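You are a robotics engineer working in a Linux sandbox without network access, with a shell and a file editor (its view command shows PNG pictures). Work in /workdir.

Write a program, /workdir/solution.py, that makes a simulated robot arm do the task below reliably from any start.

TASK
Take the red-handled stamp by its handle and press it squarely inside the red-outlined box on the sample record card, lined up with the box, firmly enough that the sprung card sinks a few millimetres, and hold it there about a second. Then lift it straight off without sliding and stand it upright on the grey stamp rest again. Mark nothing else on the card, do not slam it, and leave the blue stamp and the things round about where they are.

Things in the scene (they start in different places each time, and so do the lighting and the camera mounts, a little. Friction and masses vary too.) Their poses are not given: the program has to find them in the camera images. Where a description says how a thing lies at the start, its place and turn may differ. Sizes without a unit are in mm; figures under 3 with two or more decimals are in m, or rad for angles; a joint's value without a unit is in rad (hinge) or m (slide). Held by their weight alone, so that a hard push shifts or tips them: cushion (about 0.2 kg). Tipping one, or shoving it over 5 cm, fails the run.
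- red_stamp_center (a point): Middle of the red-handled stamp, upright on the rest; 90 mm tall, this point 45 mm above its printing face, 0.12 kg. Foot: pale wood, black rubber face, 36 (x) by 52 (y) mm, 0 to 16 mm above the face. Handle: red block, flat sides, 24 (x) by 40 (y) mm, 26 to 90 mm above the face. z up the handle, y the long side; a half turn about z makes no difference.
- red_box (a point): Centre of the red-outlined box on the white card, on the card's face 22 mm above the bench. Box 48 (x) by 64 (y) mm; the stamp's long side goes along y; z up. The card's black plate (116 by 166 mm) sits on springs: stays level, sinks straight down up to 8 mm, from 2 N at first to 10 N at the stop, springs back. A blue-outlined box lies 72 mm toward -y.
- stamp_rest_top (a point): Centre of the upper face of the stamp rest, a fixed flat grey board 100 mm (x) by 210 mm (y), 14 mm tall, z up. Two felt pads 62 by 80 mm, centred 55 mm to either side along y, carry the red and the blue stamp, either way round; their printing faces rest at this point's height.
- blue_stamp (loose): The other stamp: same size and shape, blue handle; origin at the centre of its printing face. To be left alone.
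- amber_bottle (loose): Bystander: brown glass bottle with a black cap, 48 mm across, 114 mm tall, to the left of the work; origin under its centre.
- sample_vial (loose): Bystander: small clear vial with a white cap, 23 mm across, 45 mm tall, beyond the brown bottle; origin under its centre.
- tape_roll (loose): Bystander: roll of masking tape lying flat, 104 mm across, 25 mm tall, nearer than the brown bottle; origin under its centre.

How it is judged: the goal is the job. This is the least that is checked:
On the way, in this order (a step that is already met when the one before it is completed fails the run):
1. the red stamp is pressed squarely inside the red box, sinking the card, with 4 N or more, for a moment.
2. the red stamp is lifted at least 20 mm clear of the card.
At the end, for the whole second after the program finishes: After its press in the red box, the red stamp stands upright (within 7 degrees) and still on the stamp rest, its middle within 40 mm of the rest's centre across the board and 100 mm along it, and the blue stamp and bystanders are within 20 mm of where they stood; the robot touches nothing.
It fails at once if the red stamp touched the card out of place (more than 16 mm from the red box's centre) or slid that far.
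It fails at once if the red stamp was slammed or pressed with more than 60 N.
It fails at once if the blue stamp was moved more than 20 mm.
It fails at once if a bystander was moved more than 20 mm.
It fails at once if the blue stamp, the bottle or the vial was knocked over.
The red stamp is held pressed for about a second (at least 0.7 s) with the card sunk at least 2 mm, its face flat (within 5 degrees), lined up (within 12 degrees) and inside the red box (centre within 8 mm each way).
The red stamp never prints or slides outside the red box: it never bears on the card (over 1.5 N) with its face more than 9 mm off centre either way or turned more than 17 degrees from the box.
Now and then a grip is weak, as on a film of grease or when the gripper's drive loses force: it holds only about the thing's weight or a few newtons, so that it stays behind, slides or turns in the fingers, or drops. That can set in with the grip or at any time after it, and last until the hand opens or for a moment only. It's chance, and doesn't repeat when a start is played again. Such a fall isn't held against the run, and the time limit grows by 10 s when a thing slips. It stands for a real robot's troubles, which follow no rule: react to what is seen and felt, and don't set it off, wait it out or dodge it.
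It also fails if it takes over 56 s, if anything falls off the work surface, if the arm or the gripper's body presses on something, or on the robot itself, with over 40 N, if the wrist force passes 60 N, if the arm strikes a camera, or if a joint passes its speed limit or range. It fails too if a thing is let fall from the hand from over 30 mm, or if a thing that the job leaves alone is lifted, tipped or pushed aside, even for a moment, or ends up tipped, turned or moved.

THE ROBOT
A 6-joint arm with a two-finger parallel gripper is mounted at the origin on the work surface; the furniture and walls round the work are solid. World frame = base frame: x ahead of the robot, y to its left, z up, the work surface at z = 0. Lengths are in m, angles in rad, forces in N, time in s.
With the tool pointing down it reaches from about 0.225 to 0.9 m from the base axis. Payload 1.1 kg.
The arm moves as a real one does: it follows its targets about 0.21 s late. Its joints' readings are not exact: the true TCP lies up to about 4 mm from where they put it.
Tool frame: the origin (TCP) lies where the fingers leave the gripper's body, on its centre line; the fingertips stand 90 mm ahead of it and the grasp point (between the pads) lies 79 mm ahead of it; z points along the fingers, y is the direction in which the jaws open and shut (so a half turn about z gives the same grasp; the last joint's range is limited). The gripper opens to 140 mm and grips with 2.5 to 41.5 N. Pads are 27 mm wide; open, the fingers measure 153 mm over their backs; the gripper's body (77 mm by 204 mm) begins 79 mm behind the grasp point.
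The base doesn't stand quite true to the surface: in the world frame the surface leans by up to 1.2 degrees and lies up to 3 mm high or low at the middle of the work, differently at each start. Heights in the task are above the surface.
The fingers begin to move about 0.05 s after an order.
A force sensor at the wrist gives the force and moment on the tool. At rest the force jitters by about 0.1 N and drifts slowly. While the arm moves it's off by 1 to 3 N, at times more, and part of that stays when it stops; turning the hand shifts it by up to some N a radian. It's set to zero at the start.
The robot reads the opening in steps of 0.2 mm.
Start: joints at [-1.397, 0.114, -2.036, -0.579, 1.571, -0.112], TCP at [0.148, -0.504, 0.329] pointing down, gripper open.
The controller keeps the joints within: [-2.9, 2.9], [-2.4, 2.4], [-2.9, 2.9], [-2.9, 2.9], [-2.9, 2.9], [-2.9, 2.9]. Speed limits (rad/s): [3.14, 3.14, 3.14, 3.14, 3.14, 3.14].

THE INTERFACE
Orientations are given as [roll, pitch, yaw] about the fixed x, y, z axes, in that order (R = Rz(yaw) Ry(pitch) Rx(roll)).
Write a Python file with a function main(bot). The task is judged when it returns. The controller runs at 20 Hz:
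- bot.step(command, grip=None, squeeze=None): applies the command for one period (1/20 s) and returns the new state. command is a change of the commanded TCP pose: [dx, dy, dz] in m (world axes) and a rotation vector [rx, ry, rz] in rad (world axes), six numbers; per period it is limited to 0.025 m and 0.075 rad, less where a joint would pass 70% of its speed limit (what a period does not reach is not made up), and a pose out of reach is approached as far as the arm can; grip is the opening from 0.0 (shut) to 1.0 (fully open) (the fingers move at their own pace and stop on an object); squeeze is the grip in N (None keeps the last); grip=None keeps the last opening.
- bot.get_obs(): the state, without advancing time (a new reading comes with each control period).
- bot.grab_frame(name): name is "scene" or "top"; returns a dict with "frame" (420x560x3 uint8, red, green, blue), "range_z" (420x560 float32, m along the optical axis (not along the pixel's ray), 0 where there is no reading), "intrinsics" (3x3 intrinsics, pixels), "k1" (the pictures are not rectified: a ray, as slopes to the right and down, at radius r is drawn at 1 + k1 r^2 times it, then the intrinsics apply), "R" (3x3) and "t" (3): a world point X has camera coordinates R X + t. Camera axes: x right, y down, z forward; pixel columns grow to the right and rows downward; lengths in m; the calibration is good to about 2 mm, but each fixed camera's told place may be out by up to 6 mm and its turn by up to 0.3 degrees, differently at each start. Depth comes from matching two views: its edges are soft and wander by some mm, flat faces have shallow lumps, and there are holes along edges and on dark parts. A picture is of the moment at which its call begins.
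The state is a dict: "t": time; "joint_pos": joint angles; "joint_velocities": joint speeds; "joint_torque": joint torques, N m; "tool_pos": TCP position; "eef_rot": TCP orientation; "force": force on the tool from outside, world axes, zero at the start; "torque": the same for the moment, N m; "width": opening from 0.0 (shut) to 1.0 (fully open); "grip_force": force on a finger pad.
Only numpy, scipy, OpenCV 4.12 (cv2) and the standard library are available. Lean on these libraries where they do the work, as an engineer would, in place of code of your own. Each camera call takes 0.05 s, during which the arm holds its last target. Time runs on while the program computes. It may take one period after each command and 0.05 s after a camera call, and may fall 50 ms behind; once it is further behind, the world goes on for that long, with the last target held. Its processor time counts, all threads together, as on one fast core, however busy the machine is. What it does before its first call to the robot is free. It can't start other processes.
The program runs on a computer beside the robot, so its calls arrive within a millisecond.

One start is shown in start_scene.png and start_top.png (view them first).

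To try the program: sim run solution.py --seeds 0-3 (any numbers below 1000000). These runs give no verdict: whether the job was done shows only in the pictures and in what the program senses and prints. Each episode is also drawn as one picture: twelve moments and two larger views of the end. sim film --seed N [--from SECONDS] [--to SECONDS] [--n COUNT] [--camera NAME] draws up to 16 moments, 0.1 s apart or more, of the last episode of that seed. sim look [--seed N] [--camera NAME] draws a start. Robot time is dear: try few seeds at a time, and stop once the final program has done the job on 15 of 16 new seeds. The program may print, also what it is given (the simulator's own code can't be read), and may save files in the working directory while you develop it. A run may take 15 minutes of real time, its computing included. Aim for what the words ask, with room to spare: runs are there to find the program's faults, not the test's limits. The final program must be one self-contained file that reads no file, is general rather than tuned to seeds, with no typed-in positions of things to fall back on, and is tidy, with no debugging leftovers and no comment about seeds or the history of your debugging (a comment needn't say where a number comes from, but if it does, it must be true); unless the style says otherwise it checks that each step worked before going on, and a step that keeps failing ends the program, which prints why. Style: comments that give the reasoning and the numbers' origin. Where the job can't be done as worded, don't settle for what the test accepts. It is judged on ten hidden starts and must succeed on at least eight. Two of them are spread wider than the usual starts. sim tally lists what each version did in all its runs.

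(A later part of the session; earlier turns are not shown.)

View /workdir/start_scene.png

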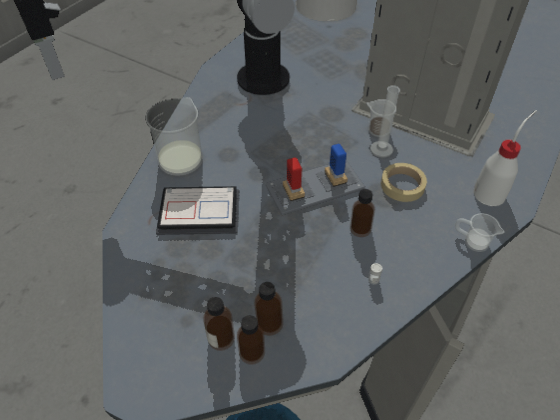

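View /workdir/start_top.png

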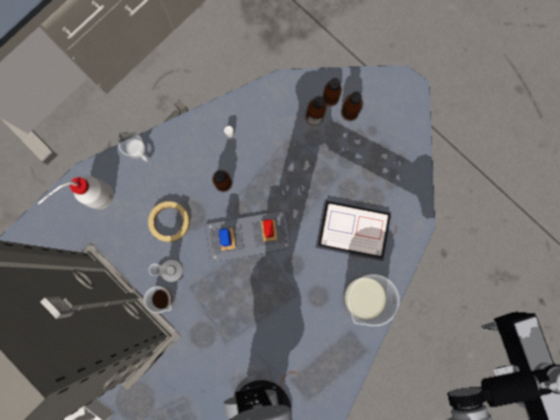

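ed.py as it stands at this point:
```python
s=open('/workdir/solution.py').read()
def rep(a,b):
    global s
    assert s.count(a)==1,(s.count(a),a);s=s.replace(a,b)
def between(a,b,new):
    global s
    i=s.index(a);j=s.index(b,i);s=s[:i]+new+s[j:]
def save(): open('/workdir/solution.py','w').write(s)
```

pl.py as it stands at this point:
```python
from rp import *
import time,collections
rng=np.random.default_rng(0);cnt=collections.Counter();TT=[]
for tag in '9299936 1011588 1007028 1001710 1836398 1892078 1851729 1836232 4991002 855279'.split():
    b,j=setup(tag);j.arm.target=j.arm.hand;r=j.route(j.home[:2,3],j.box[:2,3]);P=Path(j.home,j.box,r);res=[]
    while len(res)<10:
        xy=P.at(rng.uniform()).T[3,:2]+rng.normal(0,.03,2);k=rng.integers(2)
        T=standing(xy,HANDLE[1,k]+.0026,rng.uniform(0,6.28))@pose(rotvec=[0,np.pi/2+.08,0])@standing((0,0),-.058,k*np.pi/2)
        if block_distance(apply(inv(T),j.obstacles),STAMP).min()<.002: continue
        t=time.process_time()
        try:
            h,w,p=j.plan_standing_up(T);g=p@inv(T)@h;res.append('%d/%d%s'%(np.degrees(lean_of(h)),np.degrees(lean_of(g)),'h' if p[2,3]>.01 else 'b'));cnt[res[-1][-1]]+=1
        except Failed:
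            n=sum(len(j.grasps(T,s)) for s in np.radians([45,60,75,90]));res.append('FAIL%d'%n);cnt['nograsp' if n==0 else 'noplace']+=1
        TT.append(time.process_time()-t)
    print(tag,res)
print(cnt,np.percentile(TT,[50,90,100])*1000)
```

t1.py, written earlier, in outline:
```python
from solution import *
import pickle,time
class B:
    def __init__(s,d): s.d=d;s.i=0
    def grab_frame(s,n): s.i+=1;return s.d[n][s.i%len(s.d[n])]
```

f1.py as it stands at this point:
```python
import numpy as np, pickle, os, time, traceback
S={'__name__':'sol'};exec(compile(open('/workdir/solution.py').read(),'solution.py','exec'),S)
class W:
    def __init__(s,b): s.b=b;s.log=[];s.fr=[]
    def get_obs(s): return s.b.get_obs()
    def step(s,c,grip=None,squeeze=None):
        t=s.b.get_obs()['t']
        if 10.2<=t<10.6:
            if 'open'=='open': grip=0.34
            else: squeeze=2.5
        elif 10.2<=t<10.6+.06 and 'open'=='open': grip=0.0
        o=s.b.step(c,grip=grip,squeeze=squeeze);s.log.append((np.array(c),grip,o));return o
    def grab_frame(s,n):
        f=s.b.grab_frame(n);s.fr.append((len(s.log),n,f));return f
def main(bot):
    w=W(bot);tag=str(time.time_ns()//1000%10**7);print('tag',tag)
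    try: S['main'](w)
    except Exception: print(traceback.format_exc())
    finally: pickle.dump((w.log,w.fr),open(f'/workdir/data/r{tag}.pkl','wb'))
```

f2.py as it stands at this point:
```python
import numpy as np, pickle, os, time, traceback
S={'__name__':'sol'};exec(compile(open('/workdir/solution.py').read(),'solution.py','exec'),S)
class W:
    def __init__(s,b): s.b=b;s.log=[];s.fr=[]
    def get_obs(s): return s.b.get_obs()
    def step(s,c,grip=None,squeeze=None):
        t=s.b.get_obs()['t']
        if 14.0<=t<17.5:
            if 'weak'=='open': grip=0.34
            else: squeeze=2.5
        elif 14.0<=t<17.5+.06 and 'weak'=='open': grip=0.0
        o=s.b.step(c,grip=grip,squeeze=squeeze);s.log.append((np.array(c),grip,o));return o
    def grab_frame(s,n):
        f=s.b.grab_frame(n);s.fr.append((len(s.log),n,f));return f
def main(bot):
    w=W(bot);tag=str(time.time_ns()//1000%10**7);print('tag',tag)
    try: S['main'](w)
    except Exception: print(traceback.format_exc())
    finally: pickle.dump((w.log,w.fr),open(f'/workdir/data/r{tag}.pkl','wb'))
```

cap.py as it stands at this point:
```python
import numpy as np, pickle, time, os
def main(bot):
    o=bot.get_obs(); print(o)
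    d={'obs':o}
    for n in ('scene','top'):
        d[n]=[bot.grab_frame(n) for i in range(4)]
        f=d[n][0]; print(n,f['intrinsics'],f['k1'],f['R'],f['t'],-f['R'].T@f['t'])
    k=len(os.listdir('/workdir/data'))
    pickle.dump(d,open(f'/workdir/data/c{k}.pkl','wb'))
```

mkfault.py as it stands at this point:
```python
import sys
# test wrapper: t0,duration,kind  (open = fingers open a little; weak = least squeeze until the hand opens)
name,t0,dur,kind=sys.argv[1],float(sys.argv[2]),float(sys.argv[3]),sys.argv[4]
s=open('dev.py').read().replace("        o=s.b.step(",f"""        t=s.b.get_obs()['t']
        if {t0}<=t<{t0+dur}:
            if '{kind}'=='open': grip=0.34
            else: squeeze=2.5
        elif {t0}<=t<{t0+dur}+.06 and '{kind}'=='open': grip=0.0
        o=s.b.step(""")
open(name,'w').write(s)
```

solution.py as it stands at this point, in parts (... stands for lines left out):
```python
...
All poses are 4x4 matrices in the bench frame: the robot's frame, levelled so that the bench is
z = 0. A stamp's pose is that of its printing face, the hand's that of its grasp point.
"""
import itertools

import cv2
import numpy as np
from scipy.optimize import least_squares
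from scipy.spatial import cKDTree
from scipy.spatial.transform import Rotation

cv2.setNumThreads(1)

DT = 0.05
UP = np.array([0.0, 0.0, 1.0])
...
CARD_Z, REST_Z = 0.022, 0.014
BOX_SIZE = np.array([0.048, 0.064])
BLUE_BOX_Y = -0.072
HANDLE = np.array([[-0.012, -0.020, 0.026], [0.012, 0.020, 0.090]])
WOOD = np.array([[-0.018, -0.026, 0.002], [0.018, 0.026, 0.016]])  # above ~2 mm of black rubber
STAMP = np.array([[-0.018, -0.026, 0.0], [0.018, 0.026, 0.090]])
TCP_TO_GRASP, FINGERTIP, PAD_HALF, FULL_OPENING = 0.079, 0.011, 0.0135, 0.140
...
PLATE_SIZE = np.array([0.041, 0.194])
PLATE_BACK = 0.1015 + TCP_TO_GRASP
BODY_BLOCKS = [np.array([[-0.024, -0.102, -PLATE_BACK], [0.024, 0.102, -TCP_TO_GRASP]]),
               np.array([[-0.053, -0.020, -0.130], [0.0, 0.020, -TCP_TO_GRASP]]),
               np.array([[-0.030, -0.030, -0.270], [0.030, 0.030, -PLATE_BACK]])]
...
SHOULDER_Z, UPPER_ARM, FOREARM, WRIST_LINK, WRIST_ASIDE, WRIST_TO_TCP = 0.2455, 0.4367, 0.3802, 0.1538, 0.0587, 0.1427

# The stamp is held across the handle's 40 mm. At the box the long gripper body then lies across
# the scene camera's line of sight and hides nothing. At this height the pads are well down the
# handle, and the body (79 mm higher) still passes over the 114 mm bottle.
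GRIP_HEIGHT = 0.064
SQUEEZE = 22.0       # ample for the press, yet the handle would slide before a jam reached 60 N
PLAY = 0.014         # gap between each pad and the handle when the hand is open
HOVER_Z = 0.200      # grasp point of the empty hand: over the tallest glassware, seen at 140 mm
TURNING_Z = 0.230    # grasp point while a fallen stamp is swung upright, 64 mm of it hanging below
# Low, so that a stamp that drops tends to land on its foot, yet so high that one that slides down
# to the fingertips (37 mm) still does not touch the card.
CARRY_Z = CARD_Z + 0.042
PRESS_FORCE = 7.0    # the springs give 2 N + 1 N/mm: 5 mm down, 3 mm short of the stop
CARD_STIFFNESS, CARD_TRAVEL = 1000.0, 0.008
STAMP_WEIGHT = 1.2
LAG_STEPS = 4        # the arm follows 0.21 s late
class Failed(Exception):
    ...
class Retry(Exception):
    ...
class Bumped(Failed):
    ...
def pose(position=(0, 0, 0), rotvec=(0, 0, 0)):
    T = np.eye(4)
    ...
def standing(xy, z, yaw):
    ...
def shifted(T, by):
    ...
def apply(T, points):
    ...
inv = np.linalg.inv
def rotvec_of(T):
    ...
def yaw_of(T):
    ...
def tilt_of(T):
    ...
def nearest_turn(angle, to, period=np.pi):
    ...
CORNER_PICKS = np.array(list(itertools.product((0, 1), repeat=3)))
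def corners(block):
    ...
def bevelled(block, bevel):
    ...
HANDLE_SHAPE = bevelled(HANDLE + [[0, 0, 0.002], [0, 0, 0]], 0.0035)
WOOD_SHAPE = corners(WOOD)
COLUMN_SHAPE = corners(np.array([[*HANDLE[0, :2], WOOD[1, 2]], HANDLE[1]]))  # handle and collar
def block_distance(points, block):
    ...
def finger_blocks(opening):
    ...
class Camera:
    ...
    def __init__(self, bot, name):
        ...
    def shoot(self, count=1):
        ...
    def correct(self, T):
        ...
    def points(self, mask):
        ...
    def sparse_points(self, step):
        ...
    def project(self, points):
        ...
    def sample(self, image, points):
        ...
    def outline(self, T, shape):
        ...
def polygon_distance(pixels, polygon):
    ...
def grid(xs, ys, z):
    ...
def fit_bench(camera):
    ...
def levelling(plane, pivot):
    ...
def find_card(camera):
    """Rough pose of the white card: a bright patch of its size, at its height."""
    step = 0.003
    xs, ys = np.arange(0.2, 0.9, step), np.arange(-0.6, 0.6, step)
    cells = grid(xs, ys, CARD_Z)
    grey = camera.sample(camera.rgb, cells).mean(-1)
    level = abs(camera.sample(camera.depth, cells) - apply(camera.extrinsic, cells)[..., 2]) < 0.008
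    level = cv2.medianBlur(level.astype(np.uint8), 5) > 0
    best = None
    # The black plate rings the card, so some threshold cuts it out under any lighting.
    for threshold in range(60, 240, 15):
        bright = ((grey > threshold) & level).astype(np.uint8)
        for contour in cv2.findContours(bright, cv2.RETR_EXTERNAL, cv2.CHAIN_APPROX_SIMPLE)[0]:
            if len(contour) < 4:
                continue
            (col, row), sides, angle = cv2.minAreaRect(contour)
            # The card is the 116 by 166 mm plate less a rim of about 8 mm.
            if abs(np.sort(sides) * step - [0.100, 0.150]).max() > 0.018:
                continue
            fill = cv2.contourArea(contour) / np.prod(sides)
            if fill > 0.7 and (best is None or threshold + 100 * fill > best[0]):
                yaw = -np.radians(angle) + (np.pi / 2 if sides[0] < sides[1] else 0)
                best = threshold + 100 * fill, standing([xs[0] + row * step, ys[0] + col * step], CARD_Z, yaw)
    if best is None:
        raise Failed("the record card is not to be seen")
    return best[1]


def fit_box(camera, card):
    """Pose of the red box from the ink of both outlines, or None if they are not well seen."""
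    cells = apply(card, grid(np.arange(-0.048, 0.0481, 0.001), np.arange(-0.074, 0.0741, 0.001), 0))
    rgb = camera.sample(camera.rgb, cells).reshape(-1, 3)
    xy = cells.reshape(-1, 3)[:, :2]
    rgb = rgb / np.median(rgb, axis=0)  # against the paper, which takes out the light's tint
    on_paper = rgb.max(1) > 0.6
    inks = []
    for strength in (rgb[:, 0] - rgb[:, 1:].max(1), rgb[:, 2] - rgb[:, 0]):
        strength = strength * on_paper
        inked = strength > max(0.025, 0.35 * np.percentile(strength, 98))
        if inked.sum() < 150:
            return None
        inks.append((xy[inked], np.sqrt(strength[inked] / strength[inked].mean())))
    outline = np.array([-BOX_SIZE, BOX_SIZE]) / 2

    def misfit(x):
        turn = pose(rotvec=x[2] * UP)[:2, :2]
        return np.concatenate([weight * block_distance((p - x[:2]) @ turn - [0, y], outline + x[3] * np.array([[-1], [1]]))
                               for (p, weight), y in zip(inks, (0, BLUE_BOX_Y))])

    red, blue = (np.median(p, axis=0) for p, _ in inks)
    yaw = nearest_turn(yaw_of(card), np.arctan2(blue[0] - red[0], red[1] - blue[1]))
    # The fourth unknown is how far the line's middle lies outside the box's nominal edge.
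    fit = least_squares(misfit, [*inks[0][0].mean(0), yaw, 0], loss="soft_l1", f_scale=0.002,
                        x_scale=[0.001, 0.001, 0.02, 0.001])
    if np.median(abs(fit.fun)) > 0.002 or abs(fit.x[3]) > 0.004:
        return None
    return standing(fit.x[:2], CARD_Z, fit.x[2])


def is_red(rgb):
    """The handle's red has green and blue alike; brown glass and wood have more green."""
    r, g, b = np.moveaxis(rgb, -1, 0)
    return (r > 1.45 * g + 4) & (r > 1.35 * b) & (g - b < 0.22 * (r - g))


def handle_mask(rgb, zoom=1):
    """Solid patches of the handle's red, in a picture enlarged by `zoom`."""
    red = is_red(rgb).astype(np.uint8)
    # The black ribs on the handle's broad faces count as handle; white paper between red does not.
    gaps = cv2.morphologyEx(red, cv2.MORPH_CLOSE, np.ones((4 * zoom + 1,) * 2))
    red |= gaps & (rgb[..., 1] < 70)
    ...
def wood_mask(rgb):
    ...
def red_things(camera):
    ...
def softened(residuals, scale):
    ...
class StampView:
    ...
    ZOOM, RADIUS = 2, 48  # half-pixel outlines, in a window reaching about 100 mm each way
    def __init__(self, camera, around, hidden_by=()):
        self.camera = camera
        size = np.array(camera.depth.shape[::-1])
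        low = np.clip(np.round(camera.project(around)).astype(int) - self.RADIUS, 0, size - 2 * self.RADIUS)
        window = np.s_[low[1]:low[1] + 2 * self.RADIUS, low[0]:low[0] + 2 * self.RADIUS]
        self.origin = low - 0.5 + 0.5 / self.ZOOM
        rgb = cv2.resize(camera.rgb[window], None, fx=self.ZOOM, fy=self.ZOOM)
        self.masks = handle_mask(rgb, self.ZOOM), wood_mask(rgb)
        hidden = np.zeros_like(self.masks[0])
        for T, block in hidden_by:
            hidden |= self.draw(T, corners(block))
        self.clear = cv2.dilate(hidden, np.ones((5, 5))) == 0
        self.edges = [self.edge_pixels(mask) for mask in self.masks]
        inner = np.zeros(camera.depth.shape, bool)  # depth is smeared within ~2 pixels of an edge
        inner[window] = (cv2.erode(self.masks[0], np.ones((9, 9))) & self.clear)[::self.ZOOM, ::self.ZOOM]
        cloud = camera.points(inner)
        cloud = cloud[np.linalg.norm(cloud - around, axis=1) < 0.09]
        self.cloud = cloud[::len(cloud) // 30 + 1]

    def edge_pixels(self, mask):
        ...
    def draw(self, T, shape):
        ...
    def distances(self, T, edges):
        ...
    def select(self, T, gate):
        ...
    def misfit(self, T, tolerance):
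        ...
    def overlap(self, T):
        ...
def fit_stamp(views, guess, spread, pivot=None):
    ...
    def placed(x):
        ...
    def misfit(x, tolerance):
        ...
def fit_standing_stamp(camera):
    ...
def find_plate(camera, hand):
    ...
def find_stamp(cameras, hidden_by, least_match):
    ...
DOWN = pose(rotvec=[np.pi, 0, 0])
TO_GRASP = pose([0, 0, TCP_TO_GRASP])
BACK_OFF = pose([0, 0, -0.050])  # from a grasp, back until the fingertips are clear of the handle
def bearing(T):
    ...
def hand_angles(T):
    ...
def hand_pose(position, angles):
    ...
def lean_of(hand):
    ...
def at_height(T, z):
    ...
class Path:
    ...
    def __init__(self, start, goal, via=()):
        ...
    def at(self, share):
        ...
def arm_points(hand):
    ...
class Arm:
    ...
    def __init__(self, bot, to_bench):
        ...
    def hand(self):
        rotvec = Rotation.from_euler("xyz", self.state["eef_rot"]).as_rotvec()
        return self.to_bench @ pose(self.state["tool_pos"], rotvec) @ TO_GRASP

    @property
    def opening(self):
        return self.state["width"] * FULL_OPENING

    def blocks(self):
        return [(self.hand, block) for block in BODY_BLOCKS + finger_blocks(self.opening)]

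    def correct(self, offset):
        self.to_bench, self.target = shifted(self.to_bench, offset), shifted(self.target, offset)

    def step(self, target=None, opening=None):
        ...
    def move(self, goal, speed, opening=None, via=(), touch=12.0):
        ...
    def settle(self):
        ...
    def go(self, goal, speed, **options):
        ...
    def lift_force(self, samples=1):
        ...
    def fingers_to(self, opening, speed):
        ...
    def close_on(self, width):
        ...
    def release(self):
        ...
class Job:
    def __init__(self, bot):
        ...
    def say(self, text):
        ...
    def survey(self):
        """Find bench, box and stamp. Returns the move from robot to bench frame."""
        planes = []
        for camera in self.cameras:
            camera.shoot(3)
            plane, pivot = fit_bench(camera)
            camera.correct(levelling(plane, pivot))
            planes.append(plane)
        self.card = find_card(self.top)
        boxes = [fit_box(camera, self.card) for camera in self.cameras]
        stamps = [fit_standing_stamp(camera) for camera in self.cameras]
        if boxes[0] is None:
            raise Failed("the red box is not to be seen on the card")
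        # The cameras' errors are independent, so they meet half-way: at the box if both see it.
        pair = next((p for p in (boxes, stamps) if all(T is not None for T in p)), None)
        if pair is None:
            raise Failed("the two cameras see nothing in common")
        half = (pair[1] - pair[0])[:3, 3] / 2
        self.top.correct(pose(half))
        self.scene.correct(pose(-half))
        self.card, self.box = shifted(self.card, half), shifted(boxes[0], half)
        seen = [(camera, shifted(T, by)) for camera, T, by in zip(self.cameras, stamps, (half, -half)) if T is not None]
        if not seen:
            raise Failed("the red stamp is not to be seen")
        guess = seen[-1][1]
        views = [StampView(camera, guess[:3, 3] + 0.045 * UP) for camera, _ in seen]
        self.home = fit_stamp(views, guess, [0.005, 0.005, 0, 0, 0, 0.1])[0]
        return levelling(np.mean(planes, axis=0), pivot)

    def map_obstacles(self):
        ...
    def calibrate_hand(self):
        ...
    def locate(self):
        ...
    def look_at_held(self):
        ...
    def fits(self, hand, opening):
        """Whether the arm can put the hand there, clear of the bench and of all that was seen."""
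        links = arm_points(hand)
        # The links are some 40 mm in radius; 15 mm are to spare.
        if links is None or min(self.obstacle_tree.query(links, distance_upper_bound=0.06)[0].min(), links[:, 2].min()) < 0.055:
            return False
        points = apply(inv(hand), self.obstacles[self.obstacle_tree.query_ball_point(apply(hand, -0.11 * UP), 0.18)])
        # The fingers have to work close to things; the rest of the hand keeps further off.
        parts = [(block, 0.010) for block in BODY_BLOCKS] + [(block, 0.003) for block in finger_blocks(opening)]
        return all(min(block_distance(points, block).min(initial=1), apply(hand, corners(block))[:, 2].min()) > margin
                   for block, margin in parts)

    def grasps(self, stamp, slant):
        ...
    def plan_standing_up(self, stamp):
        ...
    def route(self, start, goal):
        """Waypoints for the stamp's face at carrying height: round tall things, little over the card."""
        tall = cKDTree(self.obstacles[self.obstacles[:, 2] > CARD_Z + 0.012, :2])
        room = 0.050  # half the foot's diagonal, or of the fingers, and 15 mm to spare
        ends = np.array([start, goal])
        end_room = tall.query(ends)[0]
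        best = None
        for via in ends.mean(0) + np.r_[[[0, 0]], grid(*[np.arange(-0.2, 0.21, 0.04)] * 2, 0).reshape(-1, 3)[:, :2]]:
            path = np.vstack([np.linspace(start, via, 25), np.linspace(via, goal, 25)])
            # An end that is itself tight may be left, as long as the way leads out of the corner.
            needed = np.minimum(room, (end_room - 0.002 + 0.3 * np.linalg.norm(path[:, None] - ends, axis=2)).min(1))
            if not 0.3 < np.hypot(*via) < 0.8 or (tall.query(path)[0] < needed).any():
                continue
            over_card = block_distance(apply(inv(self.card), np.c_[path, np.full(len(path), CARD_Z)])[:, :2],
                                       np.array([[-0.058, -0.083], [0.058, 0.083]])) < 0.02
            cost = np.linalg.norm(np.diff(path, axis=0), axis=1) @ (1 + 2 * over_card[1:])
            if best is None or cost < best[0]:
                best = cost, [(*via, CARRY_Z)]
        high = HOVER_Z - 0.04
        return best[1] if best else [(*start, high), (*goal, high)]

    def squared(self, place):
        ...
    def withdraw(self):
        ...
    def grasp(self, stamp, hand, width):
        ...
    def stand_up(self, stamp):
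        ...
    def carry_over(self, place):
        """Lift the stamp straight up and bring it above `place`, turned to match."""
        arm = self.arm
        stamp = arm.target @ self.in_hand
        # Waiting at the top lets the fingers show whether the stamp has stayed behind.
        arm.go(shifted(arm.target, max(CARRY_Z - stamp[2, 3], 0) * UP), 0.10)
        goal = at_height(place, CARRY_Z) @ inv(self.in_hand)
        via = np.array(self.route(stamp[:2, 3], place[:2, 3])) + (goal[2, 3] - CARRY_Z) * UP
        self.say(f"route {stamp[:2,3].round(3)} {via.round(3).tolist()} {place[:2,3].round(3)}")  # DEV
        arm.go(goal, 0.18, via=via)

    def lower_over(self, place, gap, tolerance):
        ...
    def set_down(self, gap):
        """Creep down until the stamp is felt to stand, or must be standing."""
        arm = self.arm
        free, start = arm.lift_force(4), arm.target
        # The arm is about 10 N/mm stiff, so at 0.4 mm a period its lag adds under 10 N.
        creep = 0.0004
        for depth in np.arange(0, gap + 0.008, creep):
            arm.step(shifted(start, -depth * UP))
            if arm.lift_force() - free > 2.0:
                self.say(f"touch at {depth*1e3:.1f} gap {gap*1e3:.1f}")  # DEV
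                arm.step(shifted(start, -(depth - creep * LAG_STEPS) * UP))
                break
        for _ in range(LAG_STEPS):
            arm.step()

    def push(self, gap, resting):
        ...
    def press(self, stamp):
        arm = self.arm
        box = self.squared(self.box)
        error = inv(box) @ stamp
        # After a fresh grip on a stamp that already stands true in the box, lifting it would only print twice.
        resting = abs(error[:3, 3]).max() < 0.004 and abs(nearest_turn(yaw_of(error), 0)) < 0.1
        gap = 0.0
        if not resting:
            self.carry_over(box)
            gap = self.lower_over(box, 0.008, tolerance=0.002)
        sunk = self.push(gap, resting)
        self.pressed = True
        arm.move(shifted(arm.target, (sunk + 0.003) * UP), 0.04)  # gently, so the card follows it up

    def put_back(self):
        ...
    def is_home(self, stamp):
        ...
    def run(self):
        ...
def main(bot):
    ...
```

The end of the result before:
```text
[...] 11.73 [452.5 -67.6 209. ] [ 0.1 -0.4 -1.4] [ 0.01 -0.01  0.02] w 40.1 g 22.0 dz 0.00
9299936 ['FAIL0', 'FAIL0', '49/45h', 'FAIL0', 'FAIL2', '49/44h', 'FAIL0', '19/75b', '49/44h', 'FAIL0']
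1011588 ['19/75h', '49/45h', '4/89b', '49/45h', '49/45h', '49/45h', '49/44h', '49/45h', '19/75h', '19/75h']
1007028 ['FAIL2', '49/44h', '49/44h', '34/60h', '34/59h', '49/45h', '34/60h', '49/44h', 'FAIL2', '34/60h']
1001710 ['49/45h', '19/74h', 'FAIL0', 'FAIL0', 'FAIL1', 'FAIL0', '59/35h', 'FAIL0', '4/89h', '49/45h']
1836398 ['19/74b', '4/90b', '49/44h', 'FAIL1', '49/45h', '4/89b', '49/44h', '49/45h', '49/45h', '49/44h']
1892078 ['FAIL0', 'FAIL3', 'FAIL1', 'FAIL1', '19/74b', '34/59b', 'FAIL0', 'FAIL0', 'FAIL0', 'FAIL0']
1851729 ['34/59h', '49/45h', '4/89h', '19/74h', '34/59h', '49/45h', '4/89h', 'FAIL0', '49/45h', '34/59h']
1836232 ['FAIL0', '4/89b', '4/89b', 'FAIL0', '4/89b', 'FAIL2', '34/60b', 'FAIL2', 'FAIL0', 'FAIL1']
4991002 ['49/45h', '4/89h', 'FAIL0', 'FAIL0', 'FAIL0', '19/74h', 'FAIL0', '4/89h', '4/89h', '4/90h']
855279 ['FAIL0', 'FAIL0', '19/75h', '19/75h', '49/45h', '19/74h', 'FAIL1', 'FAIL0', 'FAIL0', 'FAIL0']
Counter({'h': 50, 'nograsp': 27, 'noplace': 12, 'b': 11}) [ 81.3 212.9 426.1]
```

```bash
cd /workdir; python3 - <<'E'
from ed import *
# card: closest size wins
between("            # The card is the 116 by 166","    if best is None:\n        raise Failed(\"the record",'''            # The card is the 116 by 166 mm plate less a rim of about 8 mm.
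            size_error = abs(np.sort(sides) * step - [0.100, 0.150]).max()
            if size_error > 0.018:
                continue
            cost = size_error / 0.05 + 1 - cv2.contourArea(contour) / np.prod(sides)
            if cost < (0.6 if best is None else best[0]):
                yaw = -np.radians(angle) + (np.pi / 2 if sides[0] < sides[1] else 0)
                best = cost, standing([xs[0] + row * step, ys[0] + col * step], CARD_Z, yaw)
''')
between("    cells = apply(card, grid(","    outline = np.array([-BOX_SIZE",'''    # Wide enough for the other camera, which may put the card 15 mm elsewhere.
    cells = apply(card, grid(np.arange(-0.055, 0.0551, 0.001), np.arange(-0.082, 0.0821, 0.001), 0))
    rgb = camera.sample(camera.rgb, cells)
    rgb /= np.median(rgb, axis=(0, 1))  # against the paper, which takes out the light's tint
    covered = camera.sample(camera.depth, cells) < apply(camera.extrinsic, cells)[..., 2] - 0.012
    on_paper = (rgb.max(-1) > 0.4) & (cv2.dilate(covered.astype(np.uint8), np.ones((7, 7))) == 0)
    inks = []
    for strength in (rgb[..., 0] - rgb[..., 1:].max(-1), rgb[..., 2] - rgb[..., 0]):
        # The top-hat keeps lines and drops broad tints, such as a shadow's.
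        strength = cv2.morphologyEx(strength, cv2.MORPH_TOPHAT, np.ones((11, 11))) * on_paper
        inked = strength > max(0.025, 0.4 * np.percentile(strength, 98.5))
        if inked.sum() < 150:
            return None
        inks.append((cells[inked][:, :2], np.sqrt(strength[inked] / strength[inked].mean())))
''')
rep('''[*inks[0][0].mean(0), yaw, 0], loss="soft_l1"''','''[*red, yaw, 0], loss="soft_l1"''')
rep('''    if np.median(abs(fit.fun)) > 0.002''','''    fit = least_squares(misfit, fit.x, loss="cauchy", f_scale=0.002, x_scale=scale)
    if np.median(abs(fit.fun)) > 0.002''')
rep('''f_scale=0.002,
                        x_scale=[0.001, 0.001, 0.02, 0.001])''','''f_scale=0.002, x_scale=scale)''')
rep('''    fit = least_squares(misfit, [*red''','''    scale = [0.001, 0.001, 0.02, 0.001]
    fit = least_squares(misfit, [*red''')
rep('''        hidden = np.zeros_like(self.masks[0])
''','''        # No part of the stamp is 70 mm nearer than its middle, so whatever is, stands in front.
        depth = camera.depth[window]
        in_front = (depth > 0) & (depth < apply(camera.extrinsic, around)[2] - 0.07)
        hidden = cv2.resize(in_front.astype(np.uint8), None, fx=self.ZOOM, fy=self.ZOOM)
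''')
rep('''        # The cameras' errors are independent''','''        if boxes[1] is not None and abs(yaw_of(inv(boxes[0]) @ boxes[1])) > np.radians(3):
            boxes[1] = None  # the slanting view is the one that things get in the way of
        # The cameras' errors are independent''')
rep("(1 + 2 * over_card[1:])","(1 + 2 * over_card + 2 * near_things)[1:]")
rep("            if not 0.3 < np.hypot(*via) < 0.8 or (tall.query(path)[0] < needed).any():\n                continue\n","""            distance = tall.query(path)[0]
            if not 0.3 < np.hypot(*via) < 0.75 or (distance < needed).any():
                continue
            # In the open, a dropped stamp knocks nothing and the hand has room to fetch it.
            near_things = np.clip((0.12 - distance) / (0.12 - room), 0, 1)
""")
rep("[(block, 0.010) for block in BODY_BLOCKS]","[(block, 0.008) for block in BODY_BLOCKS]")
rep("PLAY = 0.014 ","PLAY = 0.011 ")
# weak grip
rep('''    def blocks(self):''','''    @property
    def weak(self):
        """A sound grip reads the ordered force to a few tenths of a newton."""
        return self.state["grip_force"] < 0.6 * SQUEEZE

    def blocks(self):''')
rep('''        # Waiting at the top lets the fingers show whether the stamp has stayed behind.
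        arm.go(shifted(arm.target, max(CARRY_Z - stamp[2, 3], 0) * UP), 0.10)
''','''        if arm.weak:
            raise Retry("the grip is weak before the lift")
        # Stopping at the top lets the fingers show whether the stamp has come along.
        rise = max(CARRY_Z - stamp[2, 3], 0)
        arm.go(shifted(arm.target, rise * UP), 0.10)
        if arm.weak:
            self.set_down(rise)
            raise Retry("the grip went weak in the lift")
''')
between("        # The arm is about 10 N/mm stiff","        for _ in range(LAG_STEPS):\n            arm.step()\n\n    def push",'''        # The arm is about 10 N/mm stiff, so at 0.4 mm a period its lag adds some 10 N at most.
        creep, depth = 0.0004, 0.0
        while depth < gap + 0.008:
            high = gap - depth > 0.010
            depth += 0.002 if high and arm.weak else creep  # a weak grip gives way before it can knock
            arm.step(shifted(start, -depth * UP))
            # High up, a false touch would mean a fall, so it takes more than the sensor's error.
            if arm.lift_force() - free > (4.5 if high else 2.0):
                self.say(f"touch at {depth*1e3:.1f} gap {gap*1e3:.1f}")  # DEV
                arm.step(shifted(start, -(depth - creep * LAG_STEPS) * UP))
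                break
''')
rep('''        arm.move(shifted(arm.target, (sunk + 0.003) * UP), 0.04)  # gently, so the card follows it up''','''        arm.move(shifted(arm.target, sunk * UP), 0.04)  # gently, so the card follows it up''')
save()
E
python3 pl.py; cat > t3.py <<'E'
from t1 import *
rng=np.random.default_rng(1)
for k in range(10):
    b=B(pickle.load(open(f'data/c{k}.pkl','rb')));cs=[Camera(b,n) for n in('top','scene')]
    for c in cs: c.shoot(3);c.correct(levelling(*fit_bench(c)))
    card=find_card(cs[0]);ref=[fit_box(c,card) for c in cs];orig=[c.rgb.copy() for c in cs];E=[]
    for t in range(12):
        a=rng.uniform(0,6.3);o=rng.uniform(-18,18);sh=rng.uniform(.5,.8)*np.array([.92,1,1.08])**rng.uniform(-1,1.5);g=rng.uniform(.7,1.15)
        for c,im in zip(cs,orig):
            u,v=c.project(card[:3,3]);V,U=np.mgrid[:420,:560];m=cv2.GaussianBlur((((U-u)*np.cos(a)+(V-v)*np.sin(a))>o).astype(np.float32),(0,0),.8)[...,None]
            c.rgb=np.clip(g*im*(1-m+m*sh),0,255).astype(np.float32)
        try: cd=find_card(cs[0])
        except Failed: E.append([99,99]);continue
        bs=[fit_box(c,cd) for c in cs];E.append([50 if x is None else np.linalg.norm((x-r)[:3,3])*1e3 for x,r in zip(bs,ref)])
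    print(k,[r[:2,3]*1e3 for r in ref],np.max(E,0))
E
python3 t3.py
```

```text
9299936 ['49/44h', '34/59h', 'FAIL0', 'FAIL1', '34/60h', '49/45h', 'FAIL2', '49/45h', '49/44h', 'FAIL0']
0 [array([ 454.1, -326.1]), array([ 462.2, -333.4])] [50.   0.1]
Traceback (most recent call last):
  File "/workdir/pl.py", line 5, in <module>
    b,j=setup(tag);j.arm.target=j.arm.hand;r=j.route(j.home[:2,3],j.box[:2,3]);P=Path(j.home,j.box,r);res=[]
        ~~~~~^^^^^
  File "/workdir/rp.py", line 19, in setup
    b=RB(tag);j=Job(b);j.arm.state=b.log[b.fr[b.k][0]-1][2];o=[]
                ~~~^^^
  File "/workdir/solution.py", line 687, in __init__
    self.arm = Arm(bot, self.survey())
                        ~~~~~~~~~~~^^
  File "/workdir/solution.py", line 710, in survey
    raise Failed("the red box is not to be seen on the card")
solution.Failed: the red box is not to be seen on the card
Traceback (most recent call last):
  File "/workdir/t3.py", line 14, in <module>
    bs=[fit_box(c,cd) for c in cs];E.append([50 if x is None else np.linalg.norm((x-r)[:3,3])*1e3 for x,r in zip(bs,ref)])
                                                                                  ~^~
TypeError: unsupported operand type(s) for -: 'float' and 'NoneType'
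```

```bash
cd /workdir; cat > t4.py <<'E'
from t1 import *
rows=[]
for k in (0,1,6,9):
    b=B(pickle.load(open(f'data/c{k}.pkl','rb')));cs=[Camera(b,n) for n in('top','scene')];r=[]
    for c in cs: c.shoot(3);c.correct(levelling(*fit_bench(c)))
    card=find_card(cs[0])
    for camera in cs:
        cells = apply(card, grid(np.arange(-0.055, 0.0551, 0.001), np.arange(-0.082, 0.0821, 0.001), 0))
        rgb = camera.sample(camera.rgb, cells);r.append(rgb[...,::-1].astype(np.uint8));rgb /= np.median(rgb, axis=(0, 1));m=[]
        for st in (rgb[..., 0] - rgb[..., 1:].max(-1), rgb[..., 2] - rgb[..., 0]):
            st=cv2.morphologyEx(st, cv2.MORPH_TOPHAT, np.ones((11, 11)))*(rgb.max(-1)>.4);m.append(st);print(np.percentile(st,98.5).round(2),end=' ')
        r.append(np.clip(np.dstack([m[1],m[0]*0,m[0]])*1000,0,255).astype(np.uint8))
    rows.append(np.hstack(r))
cv2.imwrite('pics/z.png',cv2.resize(np.vstack(rows),None,fx=2.5,fy=2.5))
E
python3 t4.py
```

View /workdir/pics/z.png

```text
0.12 0.07 0.21 0.2 0.07 0.05 0.2 0.21 0.14 0.1 0.24 0.2 0.13 0.08 0.28 0.16
```

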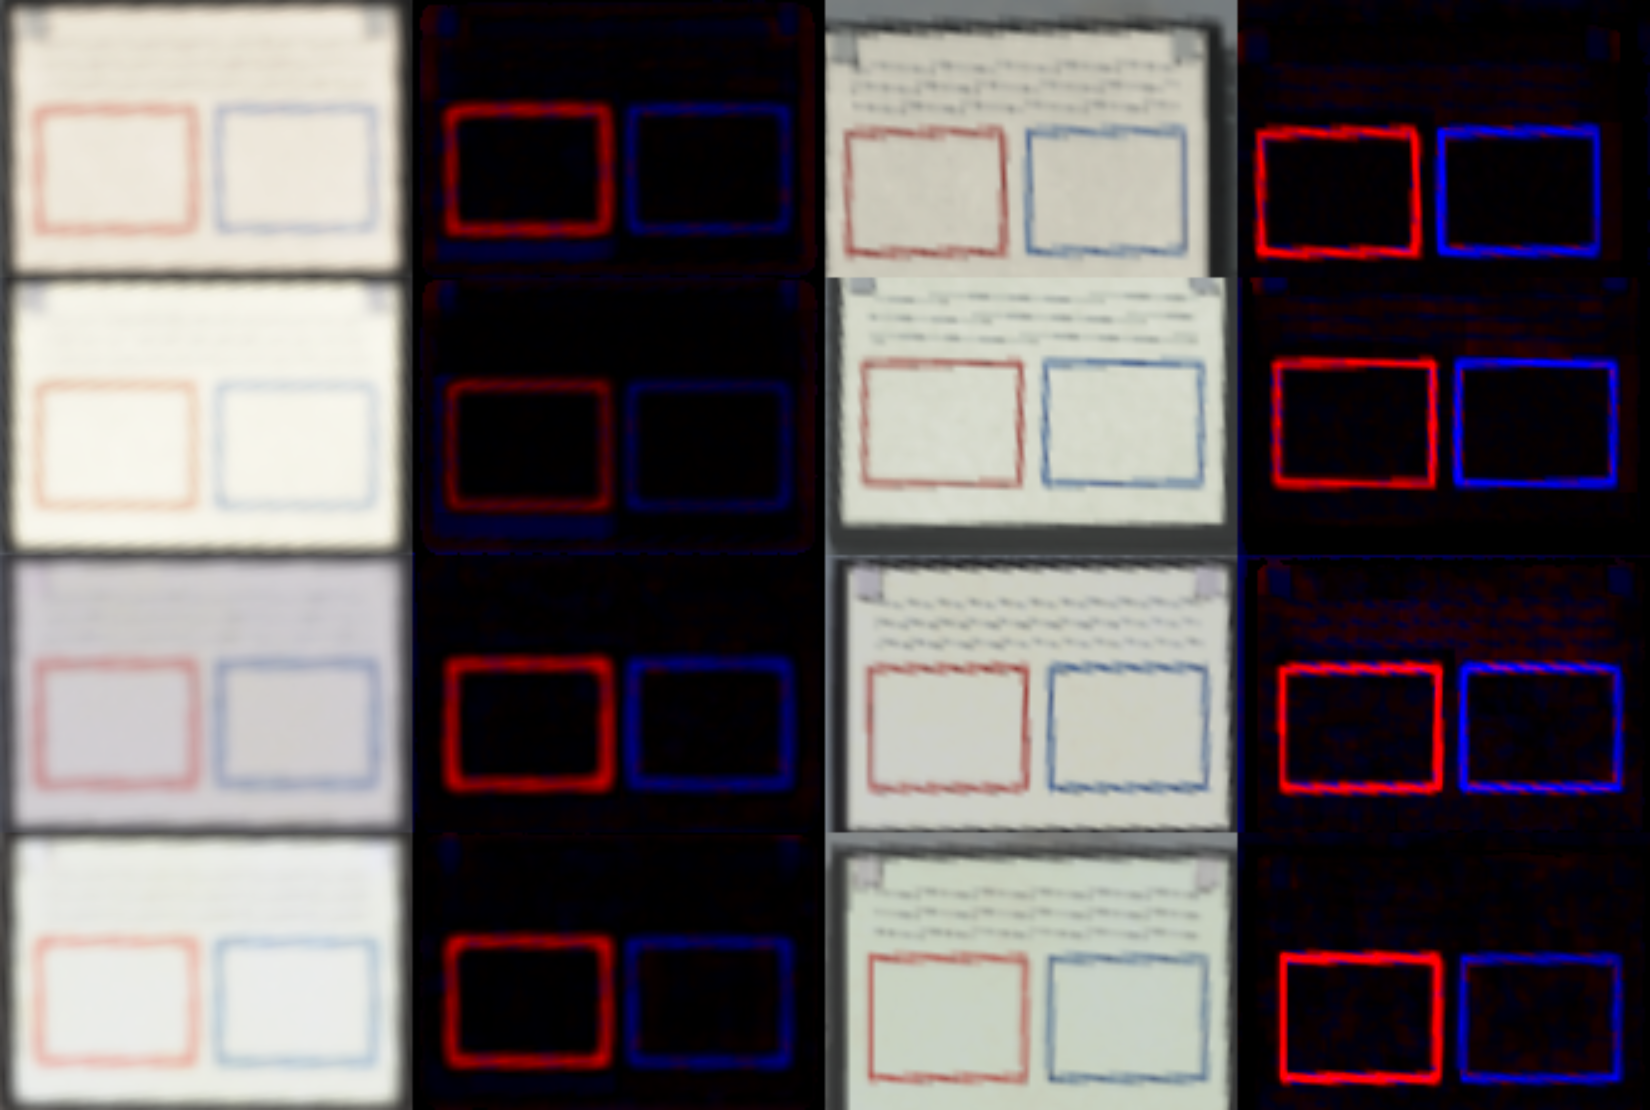

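```bash
cd /workdir; python3 - <<'E'
from ed import *
between("def fit_box(","def is_red(",'''def fit_box(camera, card):
    """Pose of the red box, by matching both outlines to the ink; None if they are not well seen."""
    # Millimetre cells, reaching far enough for a card pose taken from the other camera.
    half = np.array([60, 90])
    cells = apply(card, grid(*(np.arange(-n, n + 1) / 1000 for n in half), 0))
    rgb = camera.sample(camera.rgb, cells)
    rgb /= np.median(rgb, axis=(0, 1))  # against the paper, which takes out the light's tint
    in_view = camera.sample(camera.depth, cells) > apply(camera.extrinsic, cells)[..., 2] - 0.012
    in_view = cv2.erode(cv2.morphologyEx(in_view.astype(np.uint8), cv2.MORPH_CLOSE, np.ones((7, 7))), np.ones((7, 7)))
    # The top-hat keeps lines and drops broad tints, such as a shadow's.
    inks = [cv2.GaussianBlur(cv2.morphologyEx(ink, cv2.MORPH_TOPHAT, np.ones((11, 11))) * in_view, (0, 0), 1.5)
            for ink in (rgb[..., 0] - rgb[..., 1:].max(-1), rgb[..., 2] - rgb[..., 0])]
    ends = BOX_SIZE * 500 * np.array([[-1, -1], [1, -1], [1, 1], [-1, 1], [-1, -1]])
    line = np.linspace(ends[:-1], ends[1:], 12, endpoint=False).reshape(-1, 2)

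    def ink_along(centres, yaw, scale=1.0):
        """Ink under the red and the blue outline, for each centre of the red one, in cells."""
        turn = pose(rotvec=yaw * UP)[:2, :2]
        return [map_coordinates(ink, (centres[:, None] + (scale * line + [0, y * 1000]) @ turn.T).T, order=1).T
                for ink, y in zip(inks, (0, BLUE_BOX_Y))]

    def score(centres, yaw):
        return sum(values.mean(1) for values in ink_along(centres, yaw))

    centres = half + grid(np.arange(-30, 31, 3.0), np.arange(-54, 55, 3.0), 0)[..., :2].reshape(-1, 2)
    scores = np.array([score(centres, yaw) for yaw in (0, np.pi)])
    flip, index = np.unravel_index(scores.argmax(), scores.shape)
    start = np.r_[centres[index], flip * np.pi]
    x = minimize(lambda x: -score(x[None, :2], x[2])[0], start, method="Nelder-Mead",
                 options={"initial_simplex": start + np.vstack([np.zeros(3), np.diag([2, 2, 0.03])]), "xatol": 0.01}).x
    # Most of the outlines must stand out from the blank paper inside. Overexposed, ink reads 0.03.
    on, inside = (np.concatenate(ink_along(x[None, :2], x[2], scale), axis=1) for scale in (1.0, 0.6))
    if np.percentile(on, 30) < 0.008 + np.median(inside):
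        return None
    return card @ standing((x[:2] - half) / 1000, 0, x[2])


''')
rep("from scipy.optimize import least_squares\n","from scipy.ndimage import map_coordinates\nfrom scipy.optimize import least_squares, minimize\n")
rep('''    if best is None:
        raise Failed("the record card is not to be seen")
    return best[1]''','''    return None if best is None else best[1]''')
rep("a bright patch of its size, at its height.","a bright patch of its size, at its height; or None.")
between("        self.card = find_card(self.top)","        return levelling(np.mean",'''        cards = [find_card(camera) for camera in self.cameras]
        card = next((T for T in cards if T is not None), None)
        if card is None:
            raise Failed("the record card is not to be seen")
        boxes = [fit_box(camera, card) for camera in self.cameras]
        stamps = [fit_standing_stamp(camera) for camera in self.cameras]
        for name, found in (("red box", boxes), ("red stamp", stamps)):
            if all(T is None for T in found):
                raise Failed(f"the {name} is not to be seen")
        # The cameras' errors are independent, so they meet half-way: at the box if both see it.
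        gaps = [(b - a)[:3, 3] for a, b in (boxes, stamps, cards) if a is not None and b is not None]
        gap = next((g for g in gaps if np.linalg.norm(g) < 0.028), None)  # twice 6 mm and 0.3 degrees
        if gap is None:
            raise Failed("the two cameras do not agree on anything")
        shifts = gap / 2, -gap / 2
        for camera, shift in zip(self.cameras, shifts):
            camera.correct(pose(shift))
        # The scene camera is the sharper, and the one that later steers the stamp: it has the last word.
        self.box, stamp = ([shifted(T, by) for T, by in zip(found, shifts) if T is not None][-1] for found in (boxes, stamps))
        self.card = shifted(card, shifts[cards[0] is None])
        views = [StampView(camera, stamp[:3, 3] + 0.045 * UP) for camera, T in zip(self.cameras, stamps) if T is not None]
        self.home = fit_stamp(views, stamp, [0.005, 0.005, 0, 0, 0, 0.1])[0]
''')
save()
E
sed -i 's/        try: cd=find_card(cs\[0\])/        cd=find_card(cs[0]);cd=find_card(cs[1]) if cd is None else cd/; s/        except Failed: E.append/        if cd is None: E.append/; s/print(k,\[r\[:2,3\]\*1e3 for r in ref\]/print(k,[np.r_[r[:2,3]*1e3,np.degrees(yaw_of(r))] for r in ref],find_card(cs[1]) is None/' t3.py; python3 t3.py;python3 pl.py
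```

```text
0 [array([ 453.7, -325.9,  170.8]), array([ 461.6, -333.2,  170.8])] False [0.7 1.2]
1 [array([ 590.6, -362. ,  166. ]), array([ 582.1, -358.9,  166. ])] False [1.  0.9]
2 [array([ 496.5, -333.5,  168.2]), array([ 492.4, -328.6,  168.2])] False [0.7 1. ]
3 [array([ 562.6,  -82. , -178. ]), array([ 560.4,  -78.1, -178. ])] False [0.9 0.9]
4 [array([ 500.7, -157.3,  176.8]), array([ 501.4, -160.2,  177.3])] False [0.6 0.7]
5 [array([ 540.3, -306.2,  167.7]), array([ 542.6, -309.8,  167.7])] False [0.6 0.9]
6 [array([ 584.6, -349.6,  176.4]), array([ 586.8, -346.8,  176.4])] False [1.  0.8]
7 [array([463. , -30.6, 171.9]), array([456.5, -26.7, 171.9])] False [0.7 1.2]
8 [array([ 642.9, -216.8, -172.2]), array([ 634.5, -214.9, -172.2])] False [0.9 0.9]
9 [array([ 543.8, -242.8,  172.9]), array([ 551.1, -240.6,  172.9])] False [0.7 0.9]
9299936 ['49/44h', '34/59h', 'FAIL0', 'FAIL1', '34/59h', '49/45h', 'FAIL2', '49/45h', '49/44h', 'FAIL0']
1011588 ['49/45h', '49/44h', '49/45h', '34/59h', '49/45h', '4/89b', '19/75h', '49/45h', '4/89b', '49/45h']
1007028 ['59/34h', '49/44h', '34/59h', '34/59h', '34/59h', '34/59b', 'FAIL2', '34/59h', '49/44h', '34/59h']
1001710 ['49/45h', 'FAIL0', 'FAIL0', '19/74h', 'FAIL0', 'FAIL0', '4/89h', '19/74h', 'FAIL0', '4/89h']
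1836398 ['49/45h', '49/44h', '49/44h', '4/89b', '19/75b', '49/44h', '49/45h', '19/74b', '49/45h', '49/45h']
1892078 ['4/89b', '49/45h', '49/45h', '4/89b', '34/59b', '49/45h', '34/59b', '34/59h', '19/75b', '4/89b']
1851729 ['19/74h', '34/60h', '19/74h', '19/74h', 'FAIL0', 'FAIL0', 'FAIL0', '4/89h', '4/89h', '19/74h']
1836232 ['34/59h', '34/59h', '34/59h', '49/45h', '49/44h', '49/45h', '4/89b', '49/45h', '49/45h', '19/75b']
4991002 ['49/45h', '34/59h', 'FAIL0', '49/45h', 'FAIL0', '34/60h', 'FAIL0', '49/44h', '49/44h', '59/34h']
855279 ['49/44h', 'FAIL0', '19/74h', '49/44h', 'FAIL0', 'FAIL0', '19/75h', '19/75h', '49/45h', '19/74h']
Counter({'h': 67, 'nograsp': 16, 'b': 14, 'noplace': 3}) [ 65.6 174.6 277. ]
```

```bash
cd /workdir; cat > mkfault.py <<'E'
import sys
# test wrapper: fault `delay` s after the n-th call of carry_over/push.  open = fingers part briefly; weak = least squeeze until the hand opens
name,fn,n,delay,kind=sys.argv[1:6]
s=open('dev.py').read().replace("        o=s.b.step(",f"""        t=s.b.get_obs()['t']-F['t']
        if t>=0 and not F['over']:
            if '{kind}'=='open':
                if t<.3: grip=0.34
                else: grip=0.0;F['over']=1
            else:
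                if grip: F['over']=1
                else: squeeze=2.5
        o=s.b.step(""").replace("class W:",f"""F={{'t':1e9,'n':0,'over':0}};orig=S['Job'].{fn}
def hook(self,*a,**k):
    F['n']+=1
    if F['n']=={n}: F['t']=self.arm.state['t']+{delay};print('fault at',F['t'])
    return orig(self,*a,**k)
S['Job'].{fn}=hook
class W:""")
open(name,'w').write(s)
E
python3 mkfault.py f1.py carry_over 1 1.75 open; python3 mkfault.py f2.py carry_over 2 0.3 weak; python3 mkfault.py f3.py carry_over 1 0.3 weak
F='grep -v -e -> -e route -e plate -e drawn'; sim run f1.py --seeds 4,11,12 | $F; sim run f2.py --seeds 13 | $F;  sim run f3.py --seeds 14 | $F
```

```text
seed 4: ran (37.41 s, 0.26 s of it while the program computed)
  peaks (forces smoothed over 0.04 s; joint_speed as a share of its limit): {'wrist_N': 6.37, 'joint_speed': 0.37}
  printed:
    tag 4354856
    fault at 10.2583
     10.8 s  the stamp has left the fingers
     11.2 s  stamp [-20.3  -6.7  -0.1] tilt 0.0
     21.4 s  held [ 0.4 -2.5  0.2] [-0.  -0.5  0. ] m 0.85 0.85
     22.9 s  held [0.7 0.1 0.8] [ 0.  -0.4  0. ] m 0.84 0.84
     22.9 s  err [ 0.5 -0.1  9.2]
     25.2 s  pressed at 7.0 N, 5.6 mm past the card's face
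     31.3 s  held [-2.6  0.9 -0.5] [-0.   0.6 -0. ] m 0.86 0.87
     33.0 s  held [-0.3  0.3 -0.2] [-0.   0.1  0. ] m 0.86 0.86
     33.0 s  err [0.  0.1 6.3]
     34.2 s  touch at 7.2 gap 6.3
     34.8 s  stamp [-1.   0.  -0.9] tilt 0.0
     36.1 s  done: the box is stamped and the stamp stands on its rest
seed 11: ran (37.3 s, 0.2 s of it while the program computed)
  peaks (forces smoothed over 0.04 s; joint_speed as a share of its limit): {'wrist_N': 6.52, 'joint_speed': 0.37}
  printed:
    tag 4776640
    fault at 10.2917
     10.8 s  the stamp has left the fingers
     11.2 s  stamp [-22.3  -0.9  -1.2] tilt 0.0
     21.2 s  held [-0.2 -1.7  0.8] [-0.  -0.4 -0. ] m 0.86 0.86
     22.7 s  held [0.9 0.2 0.6] [-0.  -0.6 -0. ] m 0.85 0.85
     22.7 s  err [ 0.9 -0.5  9.6]
     25.1 s  pressed at 7.1 N, 6.5 mm past the card's face
     31.0 s  held [-0.6  0.6  0.4] [ 0. -0.  0.] m 0.82 0.82
     32.7 s  held [0.9 0.1 1.1] [-0.  -0.5 -0. ] m 0.86 0.85
     32.7 s  err [ 0.9 -0.5  8.1]
     34.0 s  touch at 8.0 gap 8.1
     34.6 s  stamp [-0.5 -0.6 -0. ] tilt 0.0
     36.0 s  done: the box is stamped and the stamp stands on its rest
seed 12: ran (42.43 s, 2.77 s of it while the program computed)
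  peaks (forces smoothed over 0.04 s; joint_speed as a share of its limit): {'wrist_N': 6.27, 'joint_speed': 0.6}
  printed:
    tag 4479156
    fault at 9.625
      7.9 s  the grip is weak before the lift
     11.6 s  stamp [ 2.4 -0.2 -2.1] tilt 0.0
     22.0 s  held [-2.9  1.1  4.4] [-0.   1.3  0. ] m 0.87 0.84
     23.5 s  held [-1.  -0.3  0.1] [ 0.   0.6 -0. ] m 0.86 0.84
     23.5 s  err [-0.9  0.9  9.5]
     26.0 s  pressed at 7.0 N, 6.0 mm past the card's face
     31.2 s  held [10.3 -2.3  0.3] [ 0. -9. -0.] m 0.74 0.79
     33.3 s  held [ 1.2  1.7 -1. ] [-0.  -0.6 -0. ] m 0.79 0.79
     33.3 s  err [-0.2  2.1  6.5]
     34.2 s  touch at 5.6 gap 6.5
    stopped: the red stamp is not to be found
3 run
seed 13: ran (35.56 s, 0.26 s of it while the program computed)
  peaks (forces smoothed over 0.04 s; joint_speed as a share of its limit): {'wrist_N': 6.71, 'joint_speed': 0.37}
  printed:
    tag 4336758
      8.9 s  the stamp has left the fingers
      9.3 s  stamp [-0.1  0.2  0.1] tilt 0.0
    fault at 11.708300000000001
     15.0 s  touch at 52.0 gap 50.4
     15.3 s  the grip went weak in the lift
     15.6 s  stamp [ 1.7 -0.   0.1] tilt 0.0
     21.1 s  held [-0.2  0.7 -6.4] [-0.   0.6 -0. ] m 0.90 0.89
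     22.4 s  held [-0.4  0.   0.1] [-0.   0.2  0. ] m 0.89 0.89
     22.4 s  err [-0.6  0.2  8.9]
     24.9 s  pressed at 7.1 N, 7.4 mm past the card's face
     29.1 s  held [-1.8 -0.4  1.2] [-0.   0.6  0. ] m 0.84 0.83
     30.9 s  held [-0.5  0.2  0.4] [-0.   0.3  0. ] m 0.87 0.86
     30.9 s  err [-0.6  0.4  7.2]
     32.3 s  touch at 9.2 gap 7.2
     32.9 s  stamp [ 0.6 -0.6 -1.1] tilt 0.0
     34.3 s  done: the box is stamped and the stamp stands on its rest
1 run
seed 14: ran (34.54 s, 0.24 s of it while the program computed)
  peaks (forces smoothed over 0.04 s; joint_speed as a share of its limit): {'wrist_N': 9.28, 'joint_speed': 0.36}
  printed:
    tag 3789264
    fault at 7.3667
     10.8 s  touch at 52.8 gap 51.2
     11.1 s  the grip went weak in the lift
     12.8 s  stamp [1.5 0.4 2.3] tilt 0.0
     20.1 s  held [ 0.7 -1.3 -1.6] [ 0.   0.2 -0. ] m 0.84 0.84
     21.5 s  held [-1.1  0.8  1.1] [0.  0.2 0. ] m 0.85 0.84
     21.5 s  err [-1.5  1.  10.5]
     23.9 s  pressed at 7.3 N, 4.8 mm past the card's face
     28.4 s  held [-1.6  1.7  1.1] [-0.  -0.2 -0. ] m 0.87 0.87
     30.2 s  held [ 0.4  0.1 -0.8] [-0.   0.1  0. ] m 0.87 0.87
     30.2 s  err [0.1 0.7 6.7]
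     31.3 s  touch at 6.4 gap 6.7
     31.9 s  stamp [ 0.2 -0.9  1.5] tilt 0.0
     33.2 s  done: the box is stamped and the stamp stands on its rest
1 run
```

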